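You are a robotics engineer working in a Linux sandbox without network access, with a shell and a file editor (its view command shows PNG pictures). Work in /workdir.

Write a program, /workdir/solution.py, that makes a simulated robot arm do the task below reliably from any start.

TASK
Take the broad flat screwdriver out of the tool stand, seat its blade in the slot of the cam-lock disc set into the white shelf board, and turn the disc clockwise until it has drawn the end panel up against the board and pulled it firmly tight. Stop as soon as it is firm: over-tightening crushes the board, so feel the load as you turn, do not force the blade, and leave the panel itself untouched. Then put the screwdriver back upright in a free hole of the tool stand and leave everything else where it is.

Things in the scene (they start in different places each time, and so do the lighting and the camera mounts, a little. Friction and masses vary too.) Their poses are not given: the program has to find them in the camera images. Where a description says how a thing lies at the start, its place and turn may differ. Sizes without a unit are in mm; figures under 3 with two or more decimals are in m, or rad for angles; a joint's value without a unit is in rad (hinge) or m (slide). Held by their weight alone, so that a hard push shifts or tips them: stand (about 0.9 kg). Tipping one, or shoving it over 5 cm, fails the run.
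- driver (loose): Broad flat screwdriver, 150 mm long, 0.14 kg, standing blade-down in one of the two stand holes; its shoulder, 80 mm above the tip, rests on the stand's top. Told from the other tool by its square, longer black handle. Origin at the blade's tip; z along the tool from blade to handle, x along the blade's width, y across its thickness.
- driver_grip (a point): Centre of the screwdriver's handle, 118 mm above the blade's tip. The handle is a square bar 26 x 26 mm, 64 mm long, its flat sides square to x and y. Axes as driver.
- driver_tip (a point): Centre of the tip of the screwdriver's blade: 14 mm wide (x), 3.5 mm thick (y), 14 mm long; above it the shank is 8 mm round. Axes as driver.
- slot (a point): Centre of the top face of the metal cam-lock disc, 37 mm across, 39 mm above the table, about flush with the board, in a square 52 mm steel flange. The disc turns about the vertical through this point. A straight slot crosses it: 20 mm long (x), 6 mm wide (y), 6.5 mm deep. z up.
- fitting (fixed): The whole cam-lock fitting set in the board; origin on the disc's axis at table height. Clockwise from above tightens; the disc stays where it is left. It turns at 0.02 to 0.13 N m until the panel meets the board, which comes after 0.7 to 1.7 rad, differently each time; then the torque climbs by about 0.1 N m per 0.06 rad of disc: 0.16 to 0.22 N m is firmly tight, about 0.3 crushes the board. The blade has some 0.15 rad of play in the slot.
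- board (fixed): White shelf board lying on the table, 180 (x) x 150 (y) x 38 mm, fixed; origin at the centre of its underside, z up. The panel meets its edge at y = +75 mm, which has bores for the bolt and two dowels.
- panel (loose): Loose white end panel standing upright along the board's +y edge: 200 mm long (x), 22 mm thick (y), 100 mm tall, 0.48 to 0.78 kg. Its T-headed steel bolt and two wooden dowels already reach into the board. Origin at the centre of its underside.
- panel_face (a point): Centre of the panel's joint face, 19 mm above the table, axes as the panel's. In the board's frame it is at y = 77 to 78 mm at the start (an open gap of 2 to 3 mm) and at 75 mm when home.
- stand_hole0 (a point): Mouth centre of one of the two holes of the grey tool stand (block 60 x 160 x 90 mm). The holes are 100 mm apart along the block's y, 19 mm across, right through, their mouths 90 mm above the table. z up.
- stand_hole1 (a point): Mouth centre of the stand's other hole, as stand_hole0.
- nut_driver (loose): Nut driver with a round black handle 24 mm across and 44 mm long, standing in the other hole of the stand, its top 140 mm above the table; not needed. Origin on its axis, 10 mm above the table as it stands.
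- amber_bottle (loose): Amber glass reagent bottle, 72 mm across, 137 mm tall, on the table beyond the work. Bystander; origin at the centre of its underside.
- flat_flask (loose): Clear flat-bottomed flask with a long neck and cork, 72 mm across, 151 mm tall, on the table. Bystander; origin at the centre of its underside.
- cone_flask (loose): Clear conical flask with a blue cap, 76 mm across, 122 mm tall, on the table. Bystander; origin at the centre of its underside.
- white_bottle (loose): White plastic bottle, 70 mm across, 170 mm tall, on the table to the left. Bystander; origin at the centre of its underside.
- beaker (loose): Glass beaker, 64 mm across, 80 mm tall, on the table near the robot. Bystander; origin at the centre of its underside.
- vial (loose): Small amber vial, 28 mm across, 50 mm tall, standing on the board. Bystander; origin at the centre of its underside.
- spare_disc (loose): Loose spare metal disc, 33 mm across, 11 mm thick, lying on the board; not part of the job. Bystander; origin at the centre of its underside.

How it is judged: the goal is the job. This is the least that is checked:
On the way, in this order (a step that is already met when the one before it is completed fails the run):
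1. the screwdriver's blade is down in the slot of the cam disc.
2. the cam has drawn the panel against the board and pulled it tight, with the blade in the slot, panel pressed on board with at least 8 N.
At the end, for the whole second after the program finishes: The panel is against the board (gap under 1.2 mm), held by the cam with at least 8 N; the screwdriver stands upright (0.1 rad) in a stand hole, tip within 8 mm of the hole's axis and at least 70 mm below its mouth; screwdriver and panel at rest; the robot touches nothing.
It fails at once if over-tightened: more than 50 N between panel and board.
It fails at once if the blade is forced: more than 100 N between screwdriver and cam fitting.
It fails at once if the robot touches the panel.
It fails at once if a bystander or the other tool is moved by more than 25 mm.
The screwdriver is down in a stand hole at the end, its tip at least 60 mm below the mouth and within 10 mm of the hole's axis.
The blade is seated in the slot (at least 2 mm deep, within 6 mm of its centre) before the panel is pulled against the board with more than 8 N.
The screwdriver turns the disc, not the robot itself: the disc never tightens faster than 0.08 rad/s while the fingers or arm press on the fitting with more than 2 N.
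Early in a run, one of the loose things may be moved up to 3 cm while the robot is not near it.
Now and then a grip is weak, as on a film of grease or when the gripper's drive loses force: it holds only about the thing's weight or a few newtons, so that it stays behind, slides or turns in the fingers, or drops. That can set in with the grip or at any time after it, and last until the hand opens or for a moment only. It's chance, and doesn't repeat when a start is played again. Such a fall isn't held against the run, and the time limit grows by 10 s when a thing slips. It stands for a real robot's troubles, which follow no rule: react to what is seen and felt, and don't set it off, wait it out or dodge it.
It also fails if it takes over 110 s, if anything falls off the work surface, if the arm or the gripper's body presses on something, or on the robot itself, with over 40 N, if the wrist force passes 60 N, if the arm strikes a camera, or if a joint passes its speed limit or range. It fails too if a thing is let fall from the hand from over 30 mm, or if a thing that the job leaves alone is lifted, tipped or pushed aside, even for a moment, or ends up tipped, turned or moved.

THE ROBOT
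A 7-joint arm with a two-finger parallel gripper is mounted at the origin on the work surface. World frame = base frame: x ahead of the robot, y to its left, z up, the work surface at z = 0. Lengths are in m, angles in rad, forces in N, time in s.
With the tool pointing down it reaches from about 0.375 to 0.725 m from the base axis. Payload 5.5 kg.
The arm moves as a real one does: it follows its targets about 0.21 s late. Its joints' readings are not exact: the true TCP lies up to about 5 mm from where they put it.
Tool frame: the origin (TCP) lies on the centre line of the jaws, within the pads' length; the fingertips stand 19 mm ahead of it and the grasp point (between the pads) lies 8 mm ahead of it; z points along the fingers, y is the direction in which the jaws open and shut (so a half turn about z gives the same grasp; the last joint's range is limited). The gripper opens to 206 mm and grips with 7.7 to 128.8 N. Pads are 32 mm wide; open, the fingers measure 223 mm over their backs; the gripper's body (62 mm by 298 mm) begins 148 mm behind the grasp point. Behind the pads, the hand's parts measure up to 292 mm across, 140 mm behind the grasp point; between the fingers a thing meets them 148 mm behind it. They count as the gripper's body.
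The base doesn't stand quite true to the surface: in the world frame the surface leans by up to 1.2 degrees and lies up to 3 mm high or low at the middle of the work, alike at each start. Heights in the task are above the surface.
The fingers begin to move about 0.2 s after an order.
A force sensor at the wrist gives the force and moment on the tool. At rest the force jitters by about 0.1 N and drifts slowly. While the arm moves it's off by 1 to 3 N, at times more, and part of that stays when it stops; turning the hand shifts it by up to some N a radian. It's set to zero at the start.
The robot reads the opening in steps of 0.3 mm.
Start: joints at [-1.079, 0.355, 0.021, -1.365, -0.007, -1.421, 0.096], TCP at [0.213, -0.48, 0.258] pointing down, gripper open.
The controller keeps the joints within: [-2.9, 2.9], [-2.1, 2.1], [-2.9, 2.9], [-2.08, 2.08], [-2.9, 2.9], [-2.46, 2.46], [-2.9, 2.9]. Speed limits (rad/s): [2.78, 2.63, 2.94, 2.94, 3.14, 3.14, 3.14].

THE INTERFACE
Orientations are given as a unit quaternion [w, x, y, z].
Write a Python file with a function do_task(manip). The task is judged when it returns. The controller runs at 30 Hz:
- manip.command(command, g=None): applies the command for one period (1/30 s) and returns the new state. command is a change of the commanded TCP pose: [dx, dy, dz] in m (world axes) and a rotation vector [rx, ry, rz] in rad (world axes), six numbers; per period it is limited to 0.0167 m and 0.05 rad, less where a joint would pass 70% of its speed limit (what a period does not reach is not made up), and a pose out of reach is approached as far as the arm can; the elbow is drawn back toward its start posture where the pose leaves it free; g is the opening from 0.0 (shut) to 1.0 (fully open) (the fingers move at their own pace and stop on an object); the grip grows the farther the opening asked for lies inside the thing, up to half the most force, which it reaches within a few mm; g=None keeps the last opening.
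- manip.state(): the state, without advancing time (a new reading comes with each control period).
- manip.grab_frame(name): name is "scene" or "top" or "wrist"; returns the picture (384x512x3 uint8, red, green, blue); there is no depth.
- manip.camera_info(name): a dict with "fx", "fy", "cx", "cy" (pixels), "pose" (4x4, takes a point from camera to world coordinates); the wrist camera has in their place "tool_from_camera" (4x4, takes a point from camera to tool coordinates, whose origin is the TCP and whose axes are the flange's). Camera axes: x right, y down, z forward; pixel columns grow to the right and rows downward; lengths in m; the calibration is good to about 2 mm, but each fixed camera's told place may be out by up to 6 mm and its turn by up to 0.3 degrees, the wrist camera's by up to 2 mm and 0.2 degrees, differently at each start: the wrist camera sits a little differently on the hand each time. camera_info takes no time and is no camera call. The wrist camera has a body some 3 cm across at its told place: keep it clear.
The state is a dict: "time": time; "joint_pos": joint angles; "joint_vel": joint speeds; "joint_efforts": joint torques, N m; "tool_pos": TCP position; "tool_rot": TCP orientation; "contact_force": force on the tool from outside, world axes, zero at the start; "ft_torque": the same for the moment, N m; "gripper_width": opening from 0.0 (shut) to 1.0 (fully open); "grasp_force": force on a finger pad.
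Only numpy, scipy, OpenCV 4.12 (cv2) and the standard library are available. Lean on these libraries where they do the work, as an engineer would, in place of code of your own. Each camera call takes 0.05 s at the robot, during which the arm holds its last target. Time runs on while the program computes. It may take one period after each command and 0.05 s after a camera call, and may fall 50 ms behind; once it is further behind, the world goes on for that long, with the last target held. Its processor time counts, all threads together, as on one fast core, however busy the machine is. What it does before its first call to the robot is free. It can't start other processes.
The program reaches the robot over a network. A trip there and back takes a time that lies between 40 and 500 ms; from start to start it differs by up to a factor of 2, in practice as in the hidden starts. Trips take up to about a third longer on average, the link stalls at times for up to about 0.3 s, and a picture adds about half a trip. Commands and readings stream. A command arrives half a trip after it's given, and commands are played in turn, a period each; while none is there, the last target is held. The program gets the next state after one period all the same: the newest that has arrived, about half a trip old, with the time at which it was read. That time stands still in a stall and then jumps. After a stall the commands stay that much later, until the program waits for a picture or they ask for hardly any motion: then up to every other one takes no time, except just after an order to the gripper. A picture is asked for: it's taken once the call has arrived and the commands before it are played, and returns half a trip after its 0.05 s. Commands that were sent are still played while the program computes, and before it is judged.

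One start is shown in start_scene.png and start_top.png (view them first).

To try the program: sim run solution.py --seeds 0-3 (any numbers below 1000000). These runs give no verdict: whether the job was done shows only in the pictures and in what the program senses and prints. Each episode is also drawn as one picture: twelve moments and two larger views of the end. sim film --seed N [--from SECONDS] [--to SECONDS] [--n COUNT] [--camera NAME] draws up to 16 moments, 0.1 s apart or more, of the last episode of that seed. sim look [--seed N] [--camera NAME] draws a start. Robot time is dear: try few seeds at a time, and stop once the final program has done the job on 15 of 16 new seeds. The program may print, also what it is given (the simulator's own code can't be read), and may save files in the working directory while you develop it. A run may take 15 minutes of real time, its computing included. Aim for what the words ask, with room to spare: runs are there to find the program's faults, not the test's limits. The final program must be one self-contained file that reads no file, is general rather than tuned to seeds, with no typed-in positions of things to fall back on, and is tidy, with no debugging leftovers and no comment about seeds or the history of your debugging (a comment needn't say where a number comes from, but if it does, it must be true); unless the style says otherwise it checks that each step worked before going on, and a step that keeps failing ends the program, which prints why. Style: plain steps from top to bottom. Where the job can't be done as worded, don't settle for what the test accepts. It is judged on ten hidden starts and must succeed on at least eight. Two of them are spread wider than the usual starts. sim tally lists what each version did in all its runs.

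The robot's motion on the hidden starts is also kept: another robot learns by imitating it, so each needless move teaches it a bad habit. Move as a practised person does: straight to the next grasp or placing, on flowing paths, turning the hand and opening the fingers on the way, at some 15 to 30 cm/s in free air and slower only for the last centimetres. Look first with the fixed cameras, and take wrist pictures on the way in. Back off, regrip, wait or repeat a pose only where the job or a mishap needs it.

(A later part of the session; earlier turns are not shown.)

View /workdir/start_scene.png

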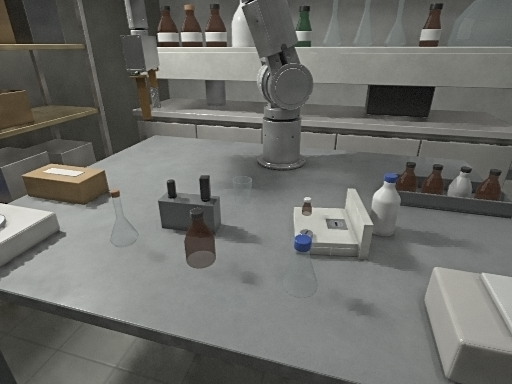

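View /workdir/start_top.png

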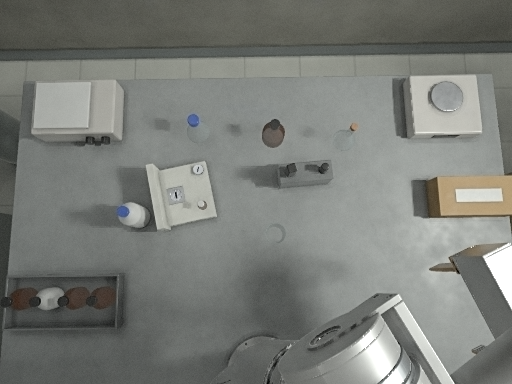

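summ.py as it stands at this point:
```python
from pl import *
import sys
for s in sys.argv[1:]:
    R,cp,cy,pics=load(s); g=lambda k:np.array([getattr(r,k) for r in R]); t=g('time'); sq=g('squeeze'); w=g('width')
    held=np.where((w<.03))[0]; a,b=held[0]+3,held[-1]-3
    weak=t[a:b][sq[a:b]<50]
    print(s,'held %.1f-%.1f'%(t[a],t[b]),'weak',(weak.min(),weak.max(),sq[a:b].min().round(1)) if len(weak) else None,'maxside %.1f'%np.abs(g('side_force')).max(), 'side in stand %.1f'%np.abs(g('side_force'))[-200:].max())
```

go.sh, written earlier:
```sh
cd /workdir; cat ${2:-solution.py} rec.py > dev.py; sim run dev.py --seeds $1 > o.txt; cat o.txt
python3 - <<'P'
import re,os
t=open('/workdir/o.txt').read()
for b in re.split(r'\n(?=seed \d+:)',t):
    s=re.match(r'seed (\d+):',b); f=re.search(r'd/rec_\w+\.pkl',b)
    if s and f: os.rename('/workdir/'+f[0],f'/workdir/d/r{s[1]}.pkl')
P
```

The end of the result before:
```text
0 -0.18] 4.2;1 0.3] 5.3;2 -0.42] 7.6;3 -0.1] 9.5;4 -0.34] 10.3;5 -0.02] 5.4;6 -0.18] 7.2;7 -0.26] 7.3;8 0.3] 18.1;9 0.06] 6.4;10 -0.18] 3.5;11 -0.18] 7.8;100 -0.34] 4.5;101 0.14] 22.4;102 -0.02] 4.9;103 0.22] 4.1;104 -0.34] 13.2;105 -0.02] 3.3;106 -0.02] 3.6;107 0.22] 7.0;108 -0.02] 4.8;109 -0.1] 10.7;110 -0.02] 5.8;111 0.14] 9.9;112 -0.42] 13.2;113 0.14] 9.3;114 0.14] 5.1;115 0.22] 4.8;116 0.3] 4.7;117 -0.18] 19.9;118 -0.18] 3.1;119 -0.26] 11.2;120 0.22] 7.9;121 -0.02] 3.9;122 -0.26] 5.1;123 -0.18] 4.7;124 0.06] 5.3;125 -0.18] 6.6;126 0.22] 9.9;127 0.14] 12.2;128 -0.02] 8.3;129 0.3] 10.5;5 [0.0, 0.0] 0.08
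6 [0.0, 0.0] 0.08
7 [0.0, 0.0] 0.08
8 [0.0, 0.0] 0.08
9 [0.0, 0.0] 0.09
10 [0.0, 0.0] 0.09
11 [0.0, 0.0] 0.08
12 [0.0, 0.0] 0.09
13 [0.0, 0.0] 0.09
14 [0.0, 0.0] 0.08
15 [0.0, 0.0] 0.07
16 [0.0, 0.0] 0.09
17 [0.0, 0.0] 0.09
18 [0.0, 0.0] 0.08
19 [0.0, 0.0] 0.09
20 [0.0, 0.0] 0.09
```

```bash
cd /workdir; cat solution.py | head -330; awk 'length>120{print FILENAME": "FNR": "length}' solution.py; wc -l solution.py
```

```bash
cd /workdir; tail -n +331 solution.py
```

```text
"""Tighten a cam-lock fitting with a screwdriver taken from a tool stand.

Places are in the table frame (z is the height above the work surface). Units: m, rad, N, s.
"""
from dataclasses import dataclass

import cv2
import numpy as np
from scipy import ndimage, optimize
from scipy.spatial.transform import Rotation

# The work cell
RATE = 30.0
TABLE_TILT = Rotation.from_rotvec([0.0022, -0.0175, 0.0])  # lean of the surface in the robot's base frame
TABLE_ORIGIN = np.array([0.0, 0.0, -0.0105])
FULL_OPENING = 0.206
FINGERTIP = (0.015, 0.019)  # tool x and z of the fingertips' edge that faces the wrist camera
SENSOR = np.array([0.0, 0.0, -0.275])  # point the wrist moment refers to, tool frame

# The things
STAND_TOP, HOLE_RADIUS, HOLE_PITCH = 0.090, 0.0095, 0.100
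TIP_IN_STAND, DRIVER_LENGTH, HANDLE_CENTRE, HANDLE_WIDTH = 0.010, 0.150, 0.118, 0.026
DISC_TOP, SLOT_FLOOR, SLOT_SIZE = 0.039, 0.0325, (0.020, 0.006)
BOARD_SIZE, SLOT_ON_BOARD, PANEL_TOP = (0.180, 0.150), 0.035, 0.100
DRIVER_WEIGHT, PLAY = 1.4, 0.15

# The way of working
GRASP_DEPTH = 0.008  # handle centre ahead of the TCP
OPEN, AJAR, SHUT, FIRM_SQUEEZE = 0.068, 0.032, 0.0, 30.0
CARRY_HEIGHT = 0.175  # of the tip: above all the glassware
CLEAR_OF_HANDLE = 0.088  # tip height at which the empty hand passes over the standing tools
LOOK_BACK, LOOK_UP = 0.045, 0.045  # stand-off from a target that keeps it in the wrist camera's view
FAST = 0.28
FIRM_TORQUE, TORQUE_CEILING, LOOSE_TORQUE = 0.175, 0.2, 0.155
TORQUE_SLOPE = 1.3  # N m per rad of the hand: the cam's stiffness in series with the grip's, rounded up
FREE_TURN, LONGEST_TURN = 0.8, 2.2  # hand turn before which the panel cannot be home, and by which it must be
ATTEMPTS = 4


class StepFailed(Exception):
    """A step cannot be completed."""


class DriverLost(Exception):
    """The fingers have closed on nothing."""


@dataclass
class Fitting:
    """What is known of the cam-lock."""
    slot: np.ndarray
    yaw: float
    towards_panel: np.ndarray
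    untouched: bool = True
    tight: bool = False


# ---------------------------------------------------------------- geometry

def wrap(angle, period, centre=0.0):
    return centre + (angle - centre + period / 2) % period - period / 2


def heading(yaw):
    return np.array([np.cos(yaw), np.sin(yaw)])


def hand_rotation(yaw, pitch):
    """Hand pointing down, pitched about the jaws' closing direction."""
    return Rotation.from_euler("yxz", [pitch, np.pi, yaw])


def homogeneous(rot, pos):
    matrix = np.eye(4)
    matrix[:3, :3], matrix[:3, 3] = rot.as_matrix(), pos
    return matrix


def place(points, x, y, yaw, z):
    """Flat points turned by yaw and put at (x, y, z)."""
    c, s = np.cos(yaw), np.sin(yaw)
    u, v = points[..., 0], points[..., 1]
    return np.stack(np.broadcast_arrays(x + c * u - s * v, y + s * u + c * v, z), -1)


def rectangle(length, width, margin):
    """Points along the +x, +y, -x and -y sides of a rectangle, margin outside it."""
    t, one = np.linspace(-0.375, 0.375, 8), np.ones(8)
    end, side = np.c_[one * (length / 2 + margin), t * width], np.c_[t * length, one * (width / 2 + margin)]
    return np.array([end, side, -end, -side])


def circle(radius, margin):
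    return (radius + margin) * heading(np.arange(32) * np.pi / 16).T.reshape(4, 8, 2)


# ---------------------------------------------------------------- the robot

class Grip:
    """How the screwdriver sits in the hand: centre of the handle (tool frame) and tilt between the pads."""

    def __init__(self, x=0.0, depth=GRASP_DEPTH, tilt=0.0, seen=False, unsure=False):
        self.x, self.depth, self.tilt = x, depth, tilt
        self.seen, self.unsure = seen, unsure  # measured in a picture; depth known to a few mm only
        self.tip = np.array([x + HANDLE_CENTRE * np.sin(tilt), 0.0, depth + HANDLE_CENTRE * np.cos(tilt)])


class Reading:
    """One robot state in the table frame."""

    def __init__(self, state, grip):
        to_table = TABLE_TILT.inv()
        self.tcp = to_table.apply(state["tool_pos"] - TABLE_ORIGIN)
        self.rot = to_table * Rotation.from_quat(np.roll(state["tool_rot"], -1))
        axes = self.rot.as_matrix()
        self.tip = self.tcp + axes @ grip.tip
        self.yaw = np.arctan2(axes[0, 1], -axes[1, 1])
        self.lift = to_table.apply(state["contact_force"])[2]
        moment, lever = to_table.apply(state["ft_torque"]), axes @ (grip.tip - SENSOR)
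        self.twist = moment @ lever / lever[2]  # about the tip, free of the forces that act there
        self.side_force = np.array([moment[1], -moment[0]]) / lever[2]
        self.width, self.squeeze = state["gripper_width"] * FULL_OPENING, state["grasp_force"]
        self.last_joint = state["joint_pos"][-1]


class Arm:
    """Steers the tip of the screwdriver; with an empty hand, the place where the tip would be."""

    def __init__(self, manip):
        self.manip, self.grip, self.holding = manip, Grip(), False
        self.faltered = False  # whether the squeeze has dipped since the grip was last looked at
        self.crosswise = False  # whether the blade's width lies along the jaws' closing direction
        self.now = Reading(manip.state(), self.grip)
        self.history, self.camera_shift = [self.now], np.zeros(3)
        # The commanded pose
        self.tcp, self.rot, self.tip, self.yaw, self.pitch = self.now.tcp, self.now.rot, self.now.tip, self.now.yaw, 0.0

    def set_grip(self, grip):
        self.grip, self.tip = grip, self.tcp + self.rot.apply(grip.tip)

    def step(self, tip, yaw, pitch=None, opening=None):
        """One control period."""
        self.tip, self.yaw, self.pitch = np.array(tip), yaw, self.pitch if pitch is None else pitch
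        rot = hand_rotation(yaw, self.pitch)
        tcp = self.tip - rot.apply(self.grip.tip)
        change = TABLE_TILT.apply([tcp - self.tcp, (rot * self.rot.inv()).as_rotvec()]).ravel()
        self.tcp, self.rot = tcp, rot
        self.now = Reading(self.manip.command(change, None if opening is None else opening / FULL_OPENING), self.grip)
        self.history.append(self.now)
        self.faltered |= self.holding and self.now.squeeze < FIRM_SQUEEZE
        if self.holding and self.now.width < HANDLE_WIDTH / 2:
            self.holding = False
            raise DriverLost

    def hold(self, seconds, opening=None):
        for _ in range(round(seconds * RATE)):
            self.step(self.tip, self.yaw, opening=opening)

    def travel(self, legs, opening=None, blend=0.5):
        """Flow through legs of (xy, z, yaw, speed), rounding the corners and setting the screwdriver upright."""
        poses, times = [np.r_[self.tip, self.yaw, self.pitch]], [0.0]
        for xy, z, yaw, speed in legs:
            change = np.r_[xy, z, yaw, -self.grip.tilt] - poses[-1]
            times.append(times[-1] + max(np.linalg.norm(change[:3]) / speed, np.linalg.norm(change[3:]) / 1.1, 1e-3))
            poses.append(poses[-1] + change)
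        window = np.hanning(round(blend * RATE) + 2)[1:-1]
        ticks = np.arange(2 - len(window), times[-1] * RATE + len(window)) / RATE
        path = [np.convolve(np.interp(ticks, times, column), window / window.sum(), "valid")
                for column in np.transpose(poses)]
        for pose in np.transpose(path):
            self.step(pose[:3], pose[3], pose[4], opening)

    def recent(self, name, count):
        return np.mean([getattr(reading, name) for reading in self.history[-count:]], axis=0)

    def fixed_view(self, camera):
        image, info = self.manip.grab_frame(camera), self.manip.camera_info(camera)
        return View(image, info, np.linalg.inv(homogeneous(TABLE_TILT, TABLE_ORIGIN)) @ info["pose"])

    def wrist_view(self):
        """A wrist picture in the tool frame, taken at rest: only then does it agree with the reading."""
        self.hold(0.2)
        image, info = self.manip.grab_frame("wrist"), self.manip.camera_info("wrist")
        settled = self.manip.state()["time"] + 0.3
        while self.manip.state()["time"] < settled:
            image = self.manip.grab_frame("wrist")
        self.now = Reading(self.manip.state(), self.grip)
        self.tcp, self.rot, self.tip = self.now.tcp, self.now.rot, self.now.tip  # a move may have fallen short
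        return View(image, info, np.array(info["tool_from_camera"]))

    def in_hand_frame(self, view):
        return view.moved(Rotation.identity(), self.camera_shift)

    def in_table_frame(self, view):
        return self.in_hand_frame(view).moved(self.now.rot, self.now.tcp)

    def twist_zero(self):
        """The sensor's twist reading without load, as a function of yaw: a sinusoid through the starting zero."""
        def basis(yaw):
            return heading(yaw).T - heading(self.history[0].yaw)

        free = [r for r in self.history if r.tip[2] > DISC_TOP + 0.005 and np.abs(r.side_force).max() < 1.0]
        terms, twists = basis(np.array([r.yaw for r in free])), np.array([r.twist for r in free])
        weights = np.linalg.solve(terms.T @ terms + 0.2 * np.eye(2), terms.T @ twists)
        return lambda yaw: basis(yaw) @ weights


# ---------------------------------------------------------------- seeing

class View:
    """A picture with its camera's pose."""

    def __init__(self, image, info, pose):
        self.image, self.info, self.pose = image, info, pose
        self.light = np.log(cv2.cvtColor(image, cv2.COLOR_RGB2GRAY) + np.float32(8))

    def moved(self, rot, pos):
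        return View(self.image, self.info, homogeneous(rot, pos) @ self.pose)

    def project(self, points):
        local = (points - self.pose[:3, 3]) @ self.pose[:3, :3]
        return local[..., :2] / local[..., 2:] * [self.info["fx"], self.info["fy"]] + [self.info["cx"], self.info["cy"]]

    def sample(self, points, layer=None):
        """Log brightness (or another layer of the picture) where the points appear."""
        pixels = np.moveaxis(self.project(points), -1, 0)[::-1]
        return ndimage.map_coordinates(self.light if layer is None else layer, pixels, order=1, mode="nearest")

    def plan(self, xs, ys, z, layer=None):
        """The same for a level grid at height z."""
        pixels = self.project(np.stack(np.broadcast_arrays(xs[:, None], ys, z), -1)).astype(np.float32)
        return cv2.remap(self.light if layer is None else layer, pixels, None, cv2.INTER_LINEAR,
                         borderMode=cv2.BORDER_REPLICATE)


def peaks(score, size, count):
    cells = np.argwhere(score == cv2.dilate(score, np.ones((size, size), np.uint8)))
    return cells[np.argsort(-score[tuple(cells.T)])[:count]]


def saturate(contrast):
    """Edge score that keeps a few strong edges from outvoting many weak ones."""
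    return np.log1p(np.maximum(contrast, -0.05) / 0.15)


def refine(score, start, scale):
    """Parameters and value of the maximum of score near start; scale gives each parameter's first step."""
    simplex = np.vstack([np.zeros(len(start)), np.eye(len(start))])
    result = optimize.minimize(lambda u: -score(start + u * scale), simplex[0], method="Nelder-Mead",
                               options={"initial_simplex": simplex, "xatol": 0.05, "fatol": 1e-3})
    return start + result.x * scale, -result.fun


def fit_dark_shape(view, outline, z, near, reach, yaws):
    """Place and yaw of a dark, level shape given as outline(margin), and the contrast most of its rim reaches."""
    cell, half = 0.001, 22
    rims = np.array([outline(cell), outline(-cell)])
    offsets = np.arange(-round(reach / cell) - half, round(reach / cell) + half + 1) * cell
    plan = view.plan(near[0] + offsets, near[1] + offsets, z)
    best = (-np.inf,)
    for yaw in yaws:
        kernel = np.zeros((2 * half + 1,) * 2, np.float32)
        for rim, sign in zip(np.rint(place(rims, 0, 0, yaw, 0) / cell).astype(int) + half, (1, -1)):
            np.add.at(kernel, (rim[..., 0], rim[..., 1]), sign)
        _, peak, _, (j, i) = cv2.minMaxLoc(cv2.matchTemplate(plan, kernel, cv2.TM_CCORR))
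        best = max(best, (peak, near[0] + offsets[i + half], near[1] + offsets[j + half], yaw))

    def contrast(pose):
        outer, inner = view.sample(place(rims, *pose, z))
        return outer - inner

    pose, _ = refine(lambda p: saturate(contrast(p)).mean(), np.array(best[1:]), np.array([0.0006, 0.0006, 0.06]))
    return pose[:2], pose[2], np.percentile(contrast(pose), 25)


def find_driver(top, scene):
    """Rough place of the screwdriver: the bulkier of two black uprights that stand a hole pitch apart."""
    xs, ys = np.arange(0.2, 0.8, 0.004), np.arange(-0.65, 0.5, 0.004)
    darkness, uprights = [], []
    for view in (top, scene):
        value = np.log(view.image.max(axis=2) + np.float32(8))
        narrow = cv2.morphologyEx(value, cv2.MORPH_BLACKHAT, np.ones((1, 19), np.uint8))
        darkness.append(np.minimum(narrow, np.median(view.plan(xs, ys, 0.0, value)) - value).clip(0, 0.8))
        blurred = cv2.GaussianBlur(darkness[-1], (0, 0), 2)
        uprights.append(np.mean([view.plan(xs, ys, z, blurred) for z in (0.105, 0.12, 0.135)], axis=0))
    score = np.sqrt(uprights[0]) * (uprights[1] + 0.1)
    spots = [(score[i, j], np.array([xs[i], ys[j]])) for i, j in peaks(score, 9, 30)]

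    # The stand between the handles is grey, which rules out the caps of the bottles.
    colour = np.log(cv2.blur(top.image, (3, 3)) + np.float32(8))
    tint = np.abs(colour[..., 0] - colour[..., 2])
    pairs = []
    for k, (score_a, a) in enumerate(spots):
        for score_b, b in spots[k + 1:]:
            misfit = (np.linalg.norm(a - b) - HOLE_PITCH) / 0.03
            if abs(misfit) < 1:
                coloured = top.sample(np.linspace([*a, 0.11], [*b, 0.11], 15), tint).max() - 0.15
                pairs.append((np.sqrt(score_a * score_b) * (1 - misfit ** 2 / 2) - max(coloured, 0), a, b))
    quality, a, b = max(pairs, key=lambda pair: pair[0], default=(0, None, None))
    if quality < 0.1:
        raise StepFailed("the two tools cannot be seen in the fixed cameras")

    def bulk(spot):
        across, heights = np.linspace(-0.025, 0.025, 15), np.linspace(0.105, 0.175, 20)[:, None]
        patch = scene.sample(np.stack(np.broadcast_arrays(spot[0], spot[1] + across, heights), -1), darkness[1])
        return np.mean(patch > 0.6 * patch.max())

    return max((a, b), key=bulk)


def find_fitting(top):
    """The slot is the dark spot round which the white board's three free edges lie."""
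    xs, ys = np.arange(0.25, 0.85, 0.003), np.arange(-0.45, 0.6, 0.003)
    spots = cv2.morphologyEx(top.plan(xs, ys, DISC_TOP), cv2.MORPH_BLACKHAT, np.ones((5, 5), np.uint8))
    spots *= np.hypot(xs[:, None], ys) < 0.82
    yaws = np.arange(-np.pi, np.pi, 0.08)[:, None, None]
    rims = [rectangle(*BOARD_SIZE, margin)[[0, 2, 3]] - [0, SLOT_ON_BOARD] for margin in (-0.01, 0.018)]
    best = (-np.inf,)
    for i, j in peaks(spots, 7, 25):
        inside, outside = (top.sample(place(rim, xs[i], ys[j], yaws, DISC_TOP)) for rim in rims)
        edges = np.clip(inside - outside, -0.3, 0.3).mean(axis=2).min(axis=1)
        best = max(best, (edges.max() * spots[i, j], xs[i], ys[j], yaws.flat[edges.argmax()]))
    if best[0] < 0.03:
        raise StepFailed("the board cannot be seen in the top camera")
    slot, slot_yaw, _ = fit_dark_shape(top, lambda margin: rectangle(*SLOT_SIZE, 2 * margin), DISC_TOP, best[1:3], 0.004,
                                       np.arange(-np.pi / 2, np.pi / 2, 0.2))
    return Fitting(slot, slot_yaw, towards_panel=heading(best[3] + np.pi / 2))


def find_handle(view, near, reach):
solution.py: 325: 121
solution.py: 354: 121
solution.py: 472: 122
solution.py: 605: 124
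646 solution.py
```

```text
    """Place and yaw of the square top of the screwdriver standing in the stand, or None."""
    handle, yaw, contrast = fit_dark_shape(view, lambda margin: rectangle(HANDLE_WIDTH, HANDLE_WIDTH, margin),
                                           TIP_IN_STAND + DRIVER_LENGTH, near, reach, np.arange(-0.78, 0.78, 0.12))
    return (handle, wrap(yaw, np.pi / 2)) if contrast > 0.1 else None


def find_fingertips(hand, width):
    """Tool x at which the brown fingertips appear to end; it shows how far off the camera is mounted."""
    colour = np.log(hand.image + np.float32(8))
    xs, ys = FINGERTIP[0] + np.linspace(-0.004, 0.004, 41), width / 2 + np.linspace(0.001, 0.009, 12)
    brown = sum(hand.plan(xs, side * ys, FINGERTIP[1], colour[..., 0] - colour[..., 2]).max(axis=1) for side in (1, -1))
    return xs[5 + np.argmax(brown[:-10] - brown[10:])]


def driver_edges(crosswise):
    """Points just outside and just inside the edges of the held screwdriver that the wrist camera sees.

    x is toward the camera, y along the closing direction, z from the tip to the handle's end.
    """
    bx, by = (1.75, 7) if crosswise else (7, 1.75)
    edges = [([-12.7, -8, 149.5], [-12.7, 8, 149.5], [-1, 0, 0]), ([12.7, -8, 149.5], [12.7, 8, 149.5], [1, 0, 0]),
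             ([bx, -0.6 * by, 0], [bx, 0.6 * by, 0], [1, 0, 0]), ([bx, -0.6 * by, 14], [bx, 0.6 * by, 14], [1, 0, 0])]
    for s in (1, -1):
        edges += [([-8, 12.7 * s, 149], [8, 12.7 * s, 149], [0, s, 0]), ([11, 13 * s, 88], [11, 13 * s, 104], [0, s, 0]),
                  ([12.1, 7 * s, 87], [12.1, 10 * s, 87], [1, 0, 0]), ([2, 3.5 * s, 14], [2, 3.5 * s, 20], [0, s, 0]),
                  ([bx, by * s, 2], [bx, by * s, 14], [0, s, 0])]
    starts, ends, normals = np.moveaxis(np.array(edges) / 1000, 1, 0)
    points = np.linspace(starts, ends, 5, axis=1)
    return np.array([points + 0.9 * normals[:, None], points - 0.9 * normals[:, None]])


def fit_held_driver(hand, expected, crosswise, doubt):
    """Score and pose (x, y, depth, tilt) of the screwdriver in a wrist picture.

    Depth and tilt are hard to see from behind, so the grip stays as expected unless a slip fits clearly better
    (or at all better, when there is reason to doubt it).
    """
    edges = driver_edges(crosswise)
    matt = cv2.morphologyEx(hand.light, cv2.MORPH_OPEN, np.ones((3, 1), np.uint8))  # without glints on the edges
    along, steel = HANDLE_CENTRE - edges[..., 2], edges[0, :, 0, 2] < 0.08

    def score(pose):
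        x, y, depth, tilt = np.moveaxis(pose[..., None, None, None, :], -1, 0)
        c, s = np.cos(tilt), np.sin(tilt)
        light = hand.sample(np.stack([x + c * edges[..., 0] + s * along, y + edges[..., 1],
                                      depth + c * along - s * edges[..., 0]], -1), matt)
        contrast = (light[..., 0, :, :] - light[..., 1, :, :]).mean(-1)
        # The handle is reliably dark; the steel may be dark or bright, and counts for less.
        return np.where(steel, 0.6 * saturate(np.abs(contrast)), saturate(contrast)).mean(-1)

    def search(axes, scale):
        grid = np.stack(np.meshgrid(*axes), -1).reshape(-1, 4)
        return refine(score, grid[score(grid).argmax()], np.array(scale))

    xs, ys = expected.x + np.arange(-0.008, 0.0081, 0.001), np.arange(-0.004, 0.0041, 0.0005)
    if expected.seen and not doubt:
        kept, kept_score = search([expected.x, ys, expected.depth, expected.tilt], [0, 5e-4, 0, 0])
    else:
        kept, kept_score = search([xs, ys, expected.depth, expected.tilt], [5e-4, 5e-4, 0, 0])
    depths, tilts = np.arange(-0.008, 0.053, 0.004), expected.tilt + np.arange(-0.15, 0.151, 0.015)
    slipped, slipped_score = search([xs, 0.0 if expected.seen else kept[1], depths, tilts], [5e-4, 5e-4, 0.002, 0.006])
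    return max((kept_score, kept), (slipped_score - (0.04 if doubt else 0.13), slipped), key=lambda fit: fit[0])


def look_past_driver(arm, doubt):
    """Measure how the screwdriver sits in the hand, and return the wrist picture in the table frame."""
    view = arm.wrist_view()
    doubt, arm.faltered = doubt or arm.faltered, False
    if not arm.grip.seen:
        arm.camera_shift[0] = FINGERTIP[0] - find_fingertips(view, arm.now.width)
    ways = (False, True) if doubt or not arm.grip.seen else (arm.crosswise,)
    fits = {way: fit_held_driver(arm.in_hand_frame(view), arm.grip, way, doubt) for way in ways}
    arm.crosswise = max(fits, key=lambda way: fits[way][0] + 0.03 * (way == arm.crosswise))
    score, (x, y, depth, tilt) = fits[arm.crosswise]
    if score < 0.3:
        raise StepFailed("the screwdriver cannot be made out between the fingers")
    arm.set_grip(Grip(x, depth, tilt, seen=True, unsure=doubt or depth != arm.grip.depth))
    arm.camera_shift[1] -= y  # the jaws centre the handle, so this offset is the camera's own
    return arm.in_table_frame(view)


# ---------------------------------------------------------------- moves

def carry_to(arm, xy, z, yaw):
    """Take the screwdriver up, across and down; over a short way, only up and across."""
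    here, height = arm.tip[:2], arm.tip[2]
    if np.linalg.norm(xy - here) < 0.05 and z > height - 0.005:
        arm.travel([(here, z, arm.yaw, 0.12), (xy, z, yaw, 0.12)])
    else:
        arm.travel([(here, min(height + 0.07, CARRY_HEIGHT), arm.yaw, 0.15), (here, CARRY_HEIGHT, arm.yaw, FAST),
                    (xy, CARRY_HEIGHT, yaw, FAST), (xy, z + 0.01, yaw, 0.2), (xy, z, yaw, 0.06)])


def hover_over(arm, xy, surface, yaw):
    """Bring the tip to just above a point of a surface; returns the force sensor's readings at rest there."""
    across = [(xy, arm.tip[2], yaw, 0.1)] if arm.tip[2] > surface + LOOK_UP + 0.02 else []  # from above the panel
    height = surface + (0.011 if arm.grip.unsure else 0.005)
    arm.travel(across + [(xy, height + 0.007, yaw, 0.1), (xy, height, yaw, 0.015)])
    arm.hold(0.25)
    return arm.recent("lift", 8), arm.recent("side_force", 8)


def feel_down(arm, target, lowest, lead, rest_lift):
    """Lower the tip over target until it touches (True) or is at height lowest (False).

    The command never runs more than lead ahead of the latest reading, which bounds the force whatever the delay.
    """
    for _ in range(round(12 * RATE)):
        if arm.recent("lift", 2) - rest_lift > 5.0:
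            return True
        if arm.now.tip[2] <= lowest:
            return False
        z = np.clip(arm.now.tip[2] - lead, arm.tip[2] - 2 * lead / RATE, arm.tip[2])
        arm.step([*(arm.tip[:2] + 0.7 / RATE * (target - arm.now.tip[:2])), z], arm.yaw)
    raise StepFailed("the arm does not follow downward")


def close_on_handle(arm):
    """Close the fingers until they grip firmly; a weak grip is opened a little and made again."""
    for _ in range(ATTEMPTS):
        arm.hold(0.4, SHUT)
        for _ in range(round(1.5 * RATE)):
            if arm.now.squeeze > FIRM_SQUEEZE and abs(arm.now.width - HANDLE_WIDTH) < 0.002:
                arm.holding = True
                return
            arm.hold(1 / RATE)
        arm.hold(0.5, AJAR)
    raise StepFailed("the fingers get no firm grip on the handle")


def regrip_in_slot(arm):
    """Renew the grip while the screwdriver stands in the slot, fenced in by the barely opened fingers."""
    print("Poor grip: gripping again in the slot.")
    arm.holding = False
    arm.hold(0.35, AJAR)
    arm.set_grip(Grip(arm.grip.x, GRASP_DEPTH, arm.grip.tilt))
    arm.travel([(arm.tip[:2], SLOT_FLOOR, arm.yaw, 0.04)], blend=0.3)
    close_on_handle(arm)


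def turn_until_firm(arm, free_turn, rest_lift, rest_side):
    """Turn clockwise, yielding to side and axial forces. True once the torque says firm, False if the turn is in vain."""
    zero, start = arm.twist_zero(), arm.yaw
    centre, floor = arm.recent("tip", 15)[:2], arm.now.tip[2]
    speed, loaded_at = 0.0, PLAY
    arm.travel([(arm.tip[:2], floor + 0.001, start, 0.03)], blend=0.1)
    for _ in range(round(45 * RATE)):
        # Torque about the disc's axis: the blade can slide along the slot, which gives side forces a lever.
        along, across = (heading(arm.now.yaw + (arm.crosswise + quarter) * np.pi / 2) for quarter in (0, 1))
        side, off_centre = arm.recent("side_force", 4) - rest_side, (arm.now.tip[:2] - centre) @ along
        torque = arm.recent("twist", 4) - zero(arm.now.yaw) + np.clip(off_centre, -0.003, 0.003) * (side @ across)
        pried = max(arm.now.width / HANDLE_WIDTH - 1.01, 0.0)  # how far the handle lags in yielding fingers
        turned, sent = wrap(start - arm.now.yaw, 2 * np.pi, 1.0) - pried, start - arm.yaw
        if torque > FIRM_TORQUE:
            return True
        if arm.recent("twist", 10) - zero(arm.now.yaw) > 0.014:
            loaded_at = max(loaded_at, turned)
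        if turned - loaded_at > 0.35 or turned > LONGEST_TURN or arm.now.last_joint > 2.75:
            return False
        if all(reading.squeeze < FIRM_SQUEEZE for reading in arm.history[-12:]):
            arm.travel([(arm.tip[:2], floor + 0.002, start - turned + PLAY, 0.01)])
            regrip_in_slot(arm)
            floor, speed, loaded_at = SLOT_FLOOR, 0.0, turned
            continue

        # Past the free turn, the command leads the reading by no more than would raise the torque to the ceiling.
        room = turned + (TORQUE_CEILING - max(torque, 0.05)) / TORQUE_SLOPE - sent
        brisk = np.interp(free_turn - sent, [0.0, 0.01, 0.5], [0.0, 0.12, 0.25])
        speed = min(speed + (0.4 if sent < 0.3 else 0.1) / RATE, max(room / 0.1, brisk), 0.25)
        push = arm.recent("lift", 3) - rest_lift
        tip = arm.tip + np.r_[1.2e-4 * side - 0.25 * off_centre * along, 1.5e-4 * (push - 5)] / RATE
        tip[2] = np.clip(tip[2], floor + 0.0006, floor + 0.0028)
        arm.step(tip, arm.yaw - speed / RATE)
    return False


def draw_blade_out(arm, rest_lift):
    """Unwind into the middle of the play and lift the blade clear, making sure the screwdriver comes along."""
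    yaw = arm.yaw + PLAY + 0.05
    for _ in range(ATTEMPTS):
        here, height = arm.tip[:2], arm.tip[2]
        arm.travel([(here, height + 0.002, yaw, 0.005), (here, height + 0.013, yaw, 0.016)])
        arm.hold(0.7)
        if arm.recent("lift", 8) - rest_lift < DRIVER_WEIGHT / 2 and arm.now.squeeze > FIRM_SQUEEZE:
            return
        arm.travel([(here, height + 0.002, yaw, 0.015)])
        regrip_in_slot(arm)
    raise StepFailed("the screwdriver stays behind in the slot")


# ---------------------------------------------------------------- the steps

def look_for_driver(arm, near):
    """Move the open hand to where it sees the square handle from straight above; returns the handle's place and yaw."""
    arm.set_grip(Grip())
    for _ in range(ATTEMPTS):
        arm.travel([(arm.tip[:2], max(arm.tip[2], CLEAR_OF_HANDLE), arm.yaw, FAST),
                    (near - LOOK_BACK * heading(0.0), CLEAR_OF_HANDLE, 0.0, FAST)], OPEN, blend=0.7)
        view = arm.in_table_frame(arm.wrist_view())
        found = find_handle(view, near, 0.045)
        if found:
            return found
        found = find_handle(view, near, 0.13)
        if not found:
            break
        near = found[0]
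    raise StepFailed("the screwdriver is not standing in the tool stand")


def grasp_driver(arm, handle, yaw):
    arm.travel([(handle, TIP_IN_STAND + 0.05, yaw, 0.15), (handle, TIP_IN_STAND + 0.006, yaw, 0.12),
                (handle, TIP_IN_STAND, yaw, 0.04)])
    arm.hold(0.2)
    close_on_handle(arm)


def tighten(arm, fitting):
    """Seat the blade, turn the disc until it is firm and draw the blade out."""
    def hand_yaw():
        """Of the two ways to hold the blade along the slot, the one that leaves the wrist room to turn."""
        bearing = np.arctan2(fitting.slot[1], fitting.slot[0])
        return wrap(fitting.yaw + arm.crosswise * np.pi / 2, np.pi, bearing + (0.2 if fitting.untouched else 0.6))

    doubt, first_yaw = False, None
    for _ in range(ATTEMPTS + 1):
        yaw = hand_yaw()
        stand_off = -LOOK_BACK * heading(yaw)
        over_panel = stand_off @ fitting.towards_panel > 0.018
        carry_to(arm, fitting.slot + stand_off, PANEL_TOP + 0.025 if over_panel else DISC_TOP + LOOK_UP, yaw)
        view = look_past_driver(arm, doubt)
        slot, slot_yaw, contrast = fit_dark_shape(view, lambda margin: rectangle(*SLOT_SIZE, margin), DISC_TOP - 0.002,
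                                                  fitting.slot, 0.02, np.arange(-np.pi / 2, np.pi / 2, 0.15))
        if contrast < 0.2:
            print("The slot cannot be made out.")
            continue
        fitting.slot, fitting.yaw = slot, slot_yaw
        yaw = wrap(slot_yaw + arm.crosswise * np.pi / 2, np.pi, arm.yaw)
        if abs(yaw - arm.yaw) > 0.6:
            continue

        rest_lift, rest_side = hover_over(arm, slot, DISC_TOP, yaw)
        touched = feel_down(arm, slot, SLOT_FLOOR - 0.006, 0.0026, rest_lift)
        if not touched or arm.grip.depth > GRASP_DEPTH + 0.015:
            regrip_in_slot(arm)
        grip, seated_at = arm.grip, arm.now.tip[2]

        first_yaw = slot_yaw if fitting.untouched else first_yaw
        already = np.pi if first_yaw is None else wrap(first_yaw - slot_yaw, np.pi, 1.4)
        fitting.untouched, turn_start = False, len(arm.history)
        firm = turn_until_firm(arm, FREE_TURN - max(already, 0.0), rest_lift, rest_side)
        if yaw - arm.yaw > 0.7:
            fitting.yaw = slot_yaw - (yaw - arm.yaw) + PLAY
        draw_blade_out(arm, rest_lift)

        # With the blade in the air, the sensor's zero for this last turn of the hand is known.
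        last_part = [r.twist for r in arm.history[turn_start:] if abs(wrap(r.yaw - arm.yaw, 2 * np.pi)) < 0.3]
        peak = ndimage.uniform_filter1d(last_part, 7).max() - arm.recent("twist", 8)
        if firm and peak > LOOSE_TORQUE:
            print(f"Tightened to {peak:.2f} N m.")
            fitting.tight = True
            if arm.grip is grip:  # the slot's floor has told how far the tip stands out
                arm.set_grip(Grip(grip.x, grip.depth + seated_at - SLOT_FLOOR, grip.tilt, grip.seen))
            return
        print("Not firm yet: seating the blade again.")
        doubt = True
    raise StepFailed("the cam could not be turned tight")


def put_back(arm, hole):
    """Stand the screwdriver in the hole and draw the hand away."""
    yaw = arm.yaw
    for attempt in range(ATTEMPTS):
        carry_to(arm, hole - LOOK_BACK * heading(yaw), STAND_TOP + LOOK_UP, yaw)
        view = look_past_driver(arm, doubt=attempt > 0)
        found, _, contrast = fit_dark_shape(view, lambda margin: circle(HOLE_RADIUS, margin), STAND_TOP, hole, 0.036, [0.0])
        if contrast < 0.07:
            print("The hole cannot be made out.")
            continue
        hole = found
        rest_lift, _ = hover_over(arm, hole, STAND_TOP, yaw)
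        if feel_down(arm, hole, STAND_TOP - 0.001, 0.0036, rest_lift):
            print("The blade met the top of the stand.")
            continue
        here, height = arm.tip[:2], TIP_IN_STAND + (0.009 if arm.grip.unsure else 0.004)
        arm.travel([(here, height + 0.016, yaw, 0.07), (here, height, yaw, 0.03)], blend=0.7)
        feel_down(arm, hole, TIP_IN_STAND + 0.007, 0.003, rest_lift)
        arm.holding = False
        arm.hold(0.4, OPEN)
        arm.set_grip(Grip())
        arm.travel([(arm.tip[:2], CLEAR_OF_HANDLE, yaw, 0.2)])
        if not find_handle(arm.in_table_frame(arm.wrist_view()), hole, 0.012):
            raise StepFailed("after letting go, the screwdriver is not seen standing in its hole")
        print("The screwdriver is back in the stand.")
        return
    raise StepFailed("the blade does not go into the stand's hole")


def do_task(manip):
    arm = Arm(manip)
    try:
        top, scene = arm.fixed_view("top"), arm.fixed_view("scene")
        hole, fitting = find_driver(top, scene), find_fitting(top)
        for _ in range(ATTEMPTS):
            hole, yaw = look_for_driver(arm, hole)
            if fitting.tight:  # it slipped on the way back, but into its hole
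                return
            try:
                grasp_driver(arm, hole, yaw)
                tighten(arm, fitting)
                put_back(arm, hole)
                return
            except DriverLost:
                print("The screwdriver slipped out of the fingers.")
        raise StepFailed("the screwdriver keeps slipping out of the fingers")
    except StepFailed as why:
        print("Stopped:", why)
```

```bash
cd /workdir; python3 - <<'E'
s=open('/workdir/solution.py').read()
def rep(a,b):
    global s
    assert s.count(a)==1,a
    s=s.replace(a,b)
rep("    untouched: bool = True\n","    first_yaw: float = None  # of the slot before any turning\n")
a=s.index("def tighten("); b=s.index("def put_back")
s=s[:a]+'''def look_at_slot(arm, fitting, doubt):
    """Carry the screwdriver to just short of the slot and measure both; returns the hand's yaw for seating."""
    for _ in range(ATTEMPTS):
        # Of the two ways to hold the blade along the slot, take the one that leaves the wrist room to turn.
        bearing = np.arctan2(fitting.slot[1], fitting.slot[0])
        yaw = wrap(fitting.yaw + arm.crosswise * np.pi / 2, np.pi, bearing + 0.5)
        stand_off = -LOOK_BACK * heading(yaw)
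        over_panel = stand_off @ fitting.towards_panel > 0.02
        carry_to(arm, fitting.slot + stand_off, PANEL_TOP + 0.025 if over_panel else DISC_TOP + LOOK_UP, yaw)
        view = look_past_driver(arm, doubt)
        slot, slot_yaw, contrast = fit_dark_shape(view, lambda margin: rectangle(*SLOT_SIZE, margin), DISC_TOP - 0.002,
                                                  fitting.slot, 0.02, np.arange(-np.pi / 2, np.pi / 2, 0.15))
        if contrast > 0.2:
            fitting.slot, fitting.yaw = slot, slot_yaw
            fitting.first_yaw = slot_yaw if fitting.first_yaw is None else fitting.first_yaw
            yaw = wrap(slot_yaw + arm.crosswise * np.pi / 2, np.pi, arm.yaw)
            if abs(yaw - arm.yaw) < 0.6:  # after a wider turn of the hand, the picture would no longer hold
                return yaw
    raise StepFailed("the slot cannot be made out in the wrist camera")


def tighten(arm, fitting):
    """Seat the blade, turn the disc until it is firm and draw the blade out."""
    for attempt in range(ATTEMPTS):
        yaw = look_at_slot(arm, fitting, doubt=attempt > 0)

        rest_lift, rest_side = hover_over(arm, fitting.slot, DISC_TOP, yaw)
        touched = feel_down(arm, fitting.slot, SLOT_FLOOR - 0.006, 0.0026, rest_lift)
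        if not touched or arm.grip.depth > GRASP_DEPTH + 0.015:
            regrip_in_slot(arm)
        grip, seated_at = arm.grip, arm.now.tip[2]

        zero, turn_start = arm.twist_zero(), len(arm.history)
        turned_before = max(wrap(fitting.first_yaw - fitting.yaw, np.pi, 1.4), 0.0)
        firm = turn_until_firm(arm, zero, FREE_TURN - turned_before, rest_lift, rest_side)
        if yaw - arm.yaw > 0.7:
            fitting.yaw -= yaw - arm.yaw - PLAY
        draw_blade_out(arm, rest_lift)

        # With the blade in the air again, the highest torque can be checked against the sensor's true zero.
        torques = ndimage.uniform_filter1d([r.twist - zero(r.yaw) for r in arm.history[turn_start:]], 7)
        peak = torques.max() - torques[-4]
        if firm and peak > LOOSE_TORQUE:
            print(f"Tightened to {peak:.2f} N m.")
            fitting.tight = True
            if arm.grip is grip:  # the slot's floor has told how far the tip stands out
                arm.set_grip(Grip(grip.x, grip.depth + seated_at - SLOT_FLOOR, grip.tilt, grip.seen))
            return
        print("Not firm yet: seating the blade again.")
    raise StepFailed("the cam could not be turned tight")


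'''+s[b:]
rep("def turn_until_firm(arm, free_turn,","def turn_until_firm(arm, zero, free_turn,")
rep('''"""Turn clockwise, yielding to side and axial forces. True once the torque says firm, False if the turn is in vain."""
    zero, start = arm.twist_zero(), arm.yaw
    centre, floor = arm.recent("tip", 15)[:2], arm.now.tip[2]
''','''"""Turn clockwise, yielding to side and axial forces. True once the torque says firm, False if it never does."""
    start, centre, floor = arm.yaw, arm.recent("tip", 15)[:2], arm.now.tip[2]
    patience = 0.35 if floor > SLOT_FLOOR + 0.003 else 0.9  # turn without load; a high tip may be atop the disc
''')
rep("turned - loaded_at > 0.35","turned - loaded_at > patience")
rep('''    slot, slot_yaw, _ = fit_dark_shape(top, lambda margin: rectangle(*SLOT_SIZE, 2 * margin), DISC_TOP, best[1:3], 0.004,
                                       np.arange''','''    slot, slot_yaw, _ = fit_dark_shape(top, lambda margin: rectangle(*SLOT_SIZE, 2 * margin), DISC_TOP, best[1:3],
                                       0.004, np.arange''')
rep('''[0, s, 0]), ([11, 13 * s, 88], [11, 13 * s, 104], [0, s, 0]),
                  ([12.1, 7 * s, 87], [12.1, 10 * s, 87], [1, 0, 0]), ([2, 3.5 * s, 14], [2, 3.5 * s, 20], [0, s, 0]),
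                  ([bx, by * s, 2], [bx, by * s, 14], [0, s, 0])]''','''[0, s, 0]),
                  ([11, 13 * s, 88], [11, 13 * s, 104], [0, s, 0]),
                  ([12.1, 7 * s, 87], [12.1, 10 * s, 87], [1, 0, 0]),
                  ([2, 3.5 * s, 14], [2, 3.5 * s, 20], [0, s, 0]),
                  ([bx, by * s, 2], [bx, by * s, 14], [0, s, 0])]''')
rep('''    edges = [([-12.7, -8, 149.5], [-12.7, 8, 149.5], [-1, 0, 0]), ([12.7''','''    # Each edge: its two ends in mm and its outward direction
    edges = [([-12.7, -8, 149.5], [-12.7, 8, 149.5], [-1, 0, 0]), ([12.7''')
rep('''STAND_TOP, hole, 0.036, [0.0])''','''STAND_TOP, hole,
                                            0.036, [0.0])''')
rep("(or at all better, when there is reason to doubt it)","(or a little better, when there is reason to doubt it)")
rep('''TABLE_TILT = Rotation.from_rotvec([0.0022, -0.0175, 0.0])  # lean of the surface in the robot's base frame
TABLE_ORIGIN = np.array([0.0, 0.0, -0.0105])''','''TABLE_TILT = Rotation.from_rotvec([0.0022, -0.0175, 0.0])  # the table frame in the robot's base frame
TABLE_ORIGIN = np.array([0.0, 0.0, -0.0105])''')
rep('''            if fitting.tight:  # it slipped on the way back, but into its hole
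                return''','''            if fitting.tight:
                print("The screwdriver has dropped into its hole.")
                return''')
open('/workdir/solution.py','w').write(s)
E
awk 'length>120' solution.py; cat > batch.sh <<'E'
cd /workdir; bash go.sh $1-$2 | grep -v -e drawn -e printed -e rec_ -e 'z0.039' -e 'driver True' | sed 's/(forces smoothed.*limit)//'; python3 summ.py $(seq $1 $2) | sed 's/np.float64//g'
E
bash batch.sh 200 207
```

```text
seed 200: ran (48.87 s, 0.41 s of it while the program computed)
  peaks : {'wrist_N': 28.14, 'joint_speed': 0.25}
      . fit_dark_shape z0.160 [ 0.4488 -0.2714] yaw 0.00 c 0.55 off 5.5
      . fit_held_driver False 1.07 [ 0.9 -1.3  8.   0. ]
      . fit_dark_shape z0.037 [0.5762 0.2483] yaw -0.31 c 1.15 off 9.5
      . feel_down t=17.6 True [0.5764 0.2482 0.0322]
      . turn_until_firm t=30.8 True yaw -1.83 j7 2.31
    Tightened to 0.18 N m.
      . fit_held_driver False 1.23 [0.9 0.1 7.7 0. ]
      . fit_dark_shape z0.090 [ 0.4506 -0.2722] yaw 0.04 c 0.44 off 2.0
      . feel_down t=42.2 False [ 0.4508 -0.2727  0.089 ]
      . feel_down t=44.6 False [ 0.4506 -0.2723  0.0167]
      . fit_dark_shape z0.160 [ 0.4502 -0.2732] yaw -0.08 c 0.62 off 1.1
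    The screwdriver is back in the stand.
seed 201: ran (46.74 s, 0.43 s of it while the program computed)
  peaks : {'wrist_N': 43.33, 'joint_speed': 0.24}
      . fit_dark_shape z0.160 [ 0.5639 -0.2307] yaw 0.26 c 0.73 off 4.7
      . fit_held_driver False 1.10 [-0.2 -1.   8.   0. ]
      . fit_dark_shape z0.037 [0.4875 0.1277] yaw 0.07 c 1.16 off 2.5
      . feel_down t=17.7 True [0.4871 0.1275 0.0323]
      . turn_until_firm t=30.6 True yaw -1.51 j7 1.80
    Tightened to 0.19 N m.
      . fit_held_driver False 0.97 [-0.2 -0.   7.8  0. ]
      . fit_dark_shape z0.090 [ 0.5632 -0.2313] yaw -0.09 c 0.28 off 1.0
      . feel_down t=40.4 False [ 0.5632 -0.2314  0.0889]
      . feel_down t=42.7 False [ 0.5633 -0.2315  0.017 ]
      . fit_dark_shape z0.160 [ 0.5627 -0.2323] yaw 0.27 c 0.50 off 1.1
    The screwdriver is back in the stand.
seed 202: ran (42.04 s, 0.37 s of it while the program computed)
  peaks : {'wrist_N': 27.71, 'joint_speed': 0.22}
      . fit_dark_shape z0.160 [ 0.3888 -0.2804] yaw -0.26 c 0.50 off 11.3
      . fit_held_driver False 0.93 [ 2.5 -1.8  8.   0. ]
      . fit_dark_shape z0.037 [0.5993 0.1215] yaw 0.10 c 0.91 off 4.4
      . feel_down t=16.1 True [0.599  0.1214 0.0314]
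      . turn_until_firm t=26.4 True yaw -1.44 j7 1.71
    Tightened to 0.19 N m.
      . fit_held_driver False 1.03 [2.5 0.2 6.9 0. ]
      . fit_dark_shape z0.090 [ 0.3919 -0.2802] yaw -0.07 c 0.47 off 3.1
      . feel_down t=36.2 False [ 0.3917 -0.281   0.0889]
      . feel_down t=38.4 False [ 0.3918 -0.2807  0.0168]
      . fit_dark_shape z0.160 [ 0.3916 -0.2811] yaw 0.34 c 0.50 off 1.0
    The screwdriver is back in the stand.
seed 203: ran (49.43 s, 0.5 s of it while the program computed)
  peaks : {'wrist_N': 14.24, 'joint_speed': 0.3}
      . fit_dark_shape z0.160 [ 0.6059 -0.2535] yaw 0.29 c 0.36 off 10.2
      . fit_held_driver False 0.84 [-0.1 -0.4  8.   0. ]
      . fit_dark_shape z0.037 [0.4714 0.1442] yaw -0.20 c 0.72 off 8.0
      . feel_down t=17.8 False [0.4714 0.1442 0.0264]
    Poor grip: gripping again in the slot.
      . turn_until_firm t=33.9 True yaw -1.99 j7 2.33
    Tightened to 0.18 N m.
      . fit_held_driver False 0.71 [-1.6  0.5  6.9  0. ]
      . fit_dark_shape z0.090 [ 0.6067 -0.2526] yaw -0.13 c 0.22 off 1.2
      . feel_down t=43.5 False [ 0.6068 -0.2527  0.0889]
      . feel_down t=45.7 False [ 0.6069 -0.2528  0.0167]
      . fit_dark_shape z0.160 [ 0.6077 -0.2529] yaw -0.22 c 0.26 off 1.0
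    The screwdriver is back in the stand.
seed 204: ran (41.18 s, 0.33 s of it while the program computed)
  peaks : {'wrist_N': 29.41, 'joint_speed': 0.26}
      . fit_dark_shape z0.160 [ 0.4804 -0.2085] yaw 0.01 c 0.42 off 7.0
      . fit_held_driver False 1.06 [ 2.  -1.4 13.6 -6.6]
      . fit_dark_shape z0.037 [0.5335 0.0867] yaw -0.21 c 1.30 off 7.3
      . feel_down t=16.1 True [0.5335 0.0866 0.0324]
      . turn_until_firm t=26.5 True yaw -1.61 j7 1.82
    Tightened to 0.20 N m.
      . fit_held_driver False 1.09 [ 2.   0.1 13.4 -6.6]
      . fit_dark_shape z0.090 [ 0.4848 -0.209 ] yaw 0.09 c 0.44 off 4.4
      . feel_down t=35.4 False [ 0.4848 -0.2099  0.0889]
      . feel_down t=37.6 False [ 0.4849 -0.2096  0.0169]
      . fit_dark_shape z0.160 [ 0.4846 -0.2103] yaw 0.16 c 0.51 off 1.3
    The screwdriver is back in the stand.
seed 205: ran (44.17 s, 0.36 s of it while the program computed)
  peaks : {'wrist_N': 24.64, 'joint_speed': 0.22}
      . fit_dark_shape z0.160 [ 0.543  -0.3458] yaw -0.31 c 0.42 off 8.1
      . fit_held_driver False 1.05 [ 0.3 -1.8  8.   0. ]
      . fit_dark_shape z0.037 [0.6784 0.0438] yaw -0.23 c 1.32 off 2.6
      . feel_down t=17.3 True [0.6785 0.0437 0.0318]
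      . turn_until_firm t=27.6 True yaw -1.55 j7 1.70
    Tightened to 0.19 N m.
      . fit_held_driver False 0.79 [ 0.3 -0.1  7.3  0. ]
      . fit_dark_shape z0.090 [ 0.5449 -0.3464] yaw 0.02 c 0.47 off 2.1
      . feel_down t=37.7 False [ 0.5448 -0.3466  0.0889]
      . feel_down t=40.0 False [ 0.5449 -0.3465  0.0166]
      . fit_dark_shape z0.160 [ 0.5451 -0.3474] yaw 0.18 c 0.52 off 0.9
    The screwdriver is back in the stand.
seed 206: ran (44.58 s, 0.32 s of it while the program computed)
  peaks : {'wrist_N': 28.65, 'joint_speed': 0.2}
      . fit_dark_shape z0.160 [ 0.6498 -0.0756] yaw -0.11 c 0.38 off 9.9
      . fit_held_driver False 0.60 [ 0.  -0.9  8.   0. ]
      . fit_dark_shape z0.037 [0.5286 0.2565] yaw -0.20 c 0.78 off 4.5
      . feel_down t=18.4 True [0.5287 0.2565 0.0324]
      . turn_until_firm t=28.4 True yaw -1.42 j7 1.94
    Tightened to 0.18 N m.
      . fit_held_driver False 1.02 [0.  0.  7.9 0. ]
      . fit_dark_shape z0.090 [ 0.6499 -0.0761] yaw -0.03 c 0.24 off 0.5
      . feel_down t=38.1 False [ 0.6498 -0.0762  0.0888]
      . feel_down t=40.4 False [ 0.65   -0.0762  0.0169]
      . fit_dark_shape z0.160 [ 0.6499 -0.0771] yaw 0.39 c 0.43 off 1.0
    The screwdriver is back in the stand.
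seed 207: ran (45.52 s, 0.38 s of it while the program computed)
  peaks : {'wrist_N': 20.24, 'joint_speed': 0.23}
      . fit_dark_shape z0.160 [ 0.4842 -0.4094] yaw -0.09 c 0.54 off 4.3
      . fit_held_driver False 1.21 [ 0.8 -2.1  8.   0. ]
      . fit_dark_shape z0.037 [0.6458 0.2581] yaw 0.02 c 1.11 off 8.2
      . feel_down t=17.9 True [0.6457 0.258  0.0318]
      . turn_until_firm t=28.5 True yaw -1.45 j7 1.93
    Tightened to 0.19 N m.
      . fit_held_driver False 0.97 [0.8 0.2 7.3 0. ]
      . fit_dark_shape z0.090 [ 0.4871 -0.4111] yaw 0.06 c 0.52 off 3.4
      . feel_down t=39.4 False [ 0.487  -0.4112  0.089 ]
      . feel_down t=41.6 False [ 0.4872 -0.4113  0.0168]
      . fit_dark_shape z0.160 [ 0.4874 -0.412 ] yaw 0.27 c 0.50 off 0.9
    The screwdriver is back in the stand.
8 run
200 held 6.6-45.2 weak None maxside 9.2 side in stand 0.3
201 held 7.1-43.2 weak None maxside 6.9 side in stand 2.1
202 held 6.0-38.7 weak None maxside 8.4 side in stand 0.3
203 held 6.3-46.1 weak ((6.425), (46.0833), (0.0)) maxside 3.4 side in stand 0.3
204 held 6.2-38.0 weak ((7.7417), (7.8083), (9.2)) maxside 5.3 side in stand 0.3
205 held 6.8-40.4 weak None maxside 6.6 side in stand 2.1
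206 held 7.8-40.9 weak None maxside 6.2 side in stand 3.6
207 held 6.3-42.0 weak None maxside 6.3 side in stand 2.2
```

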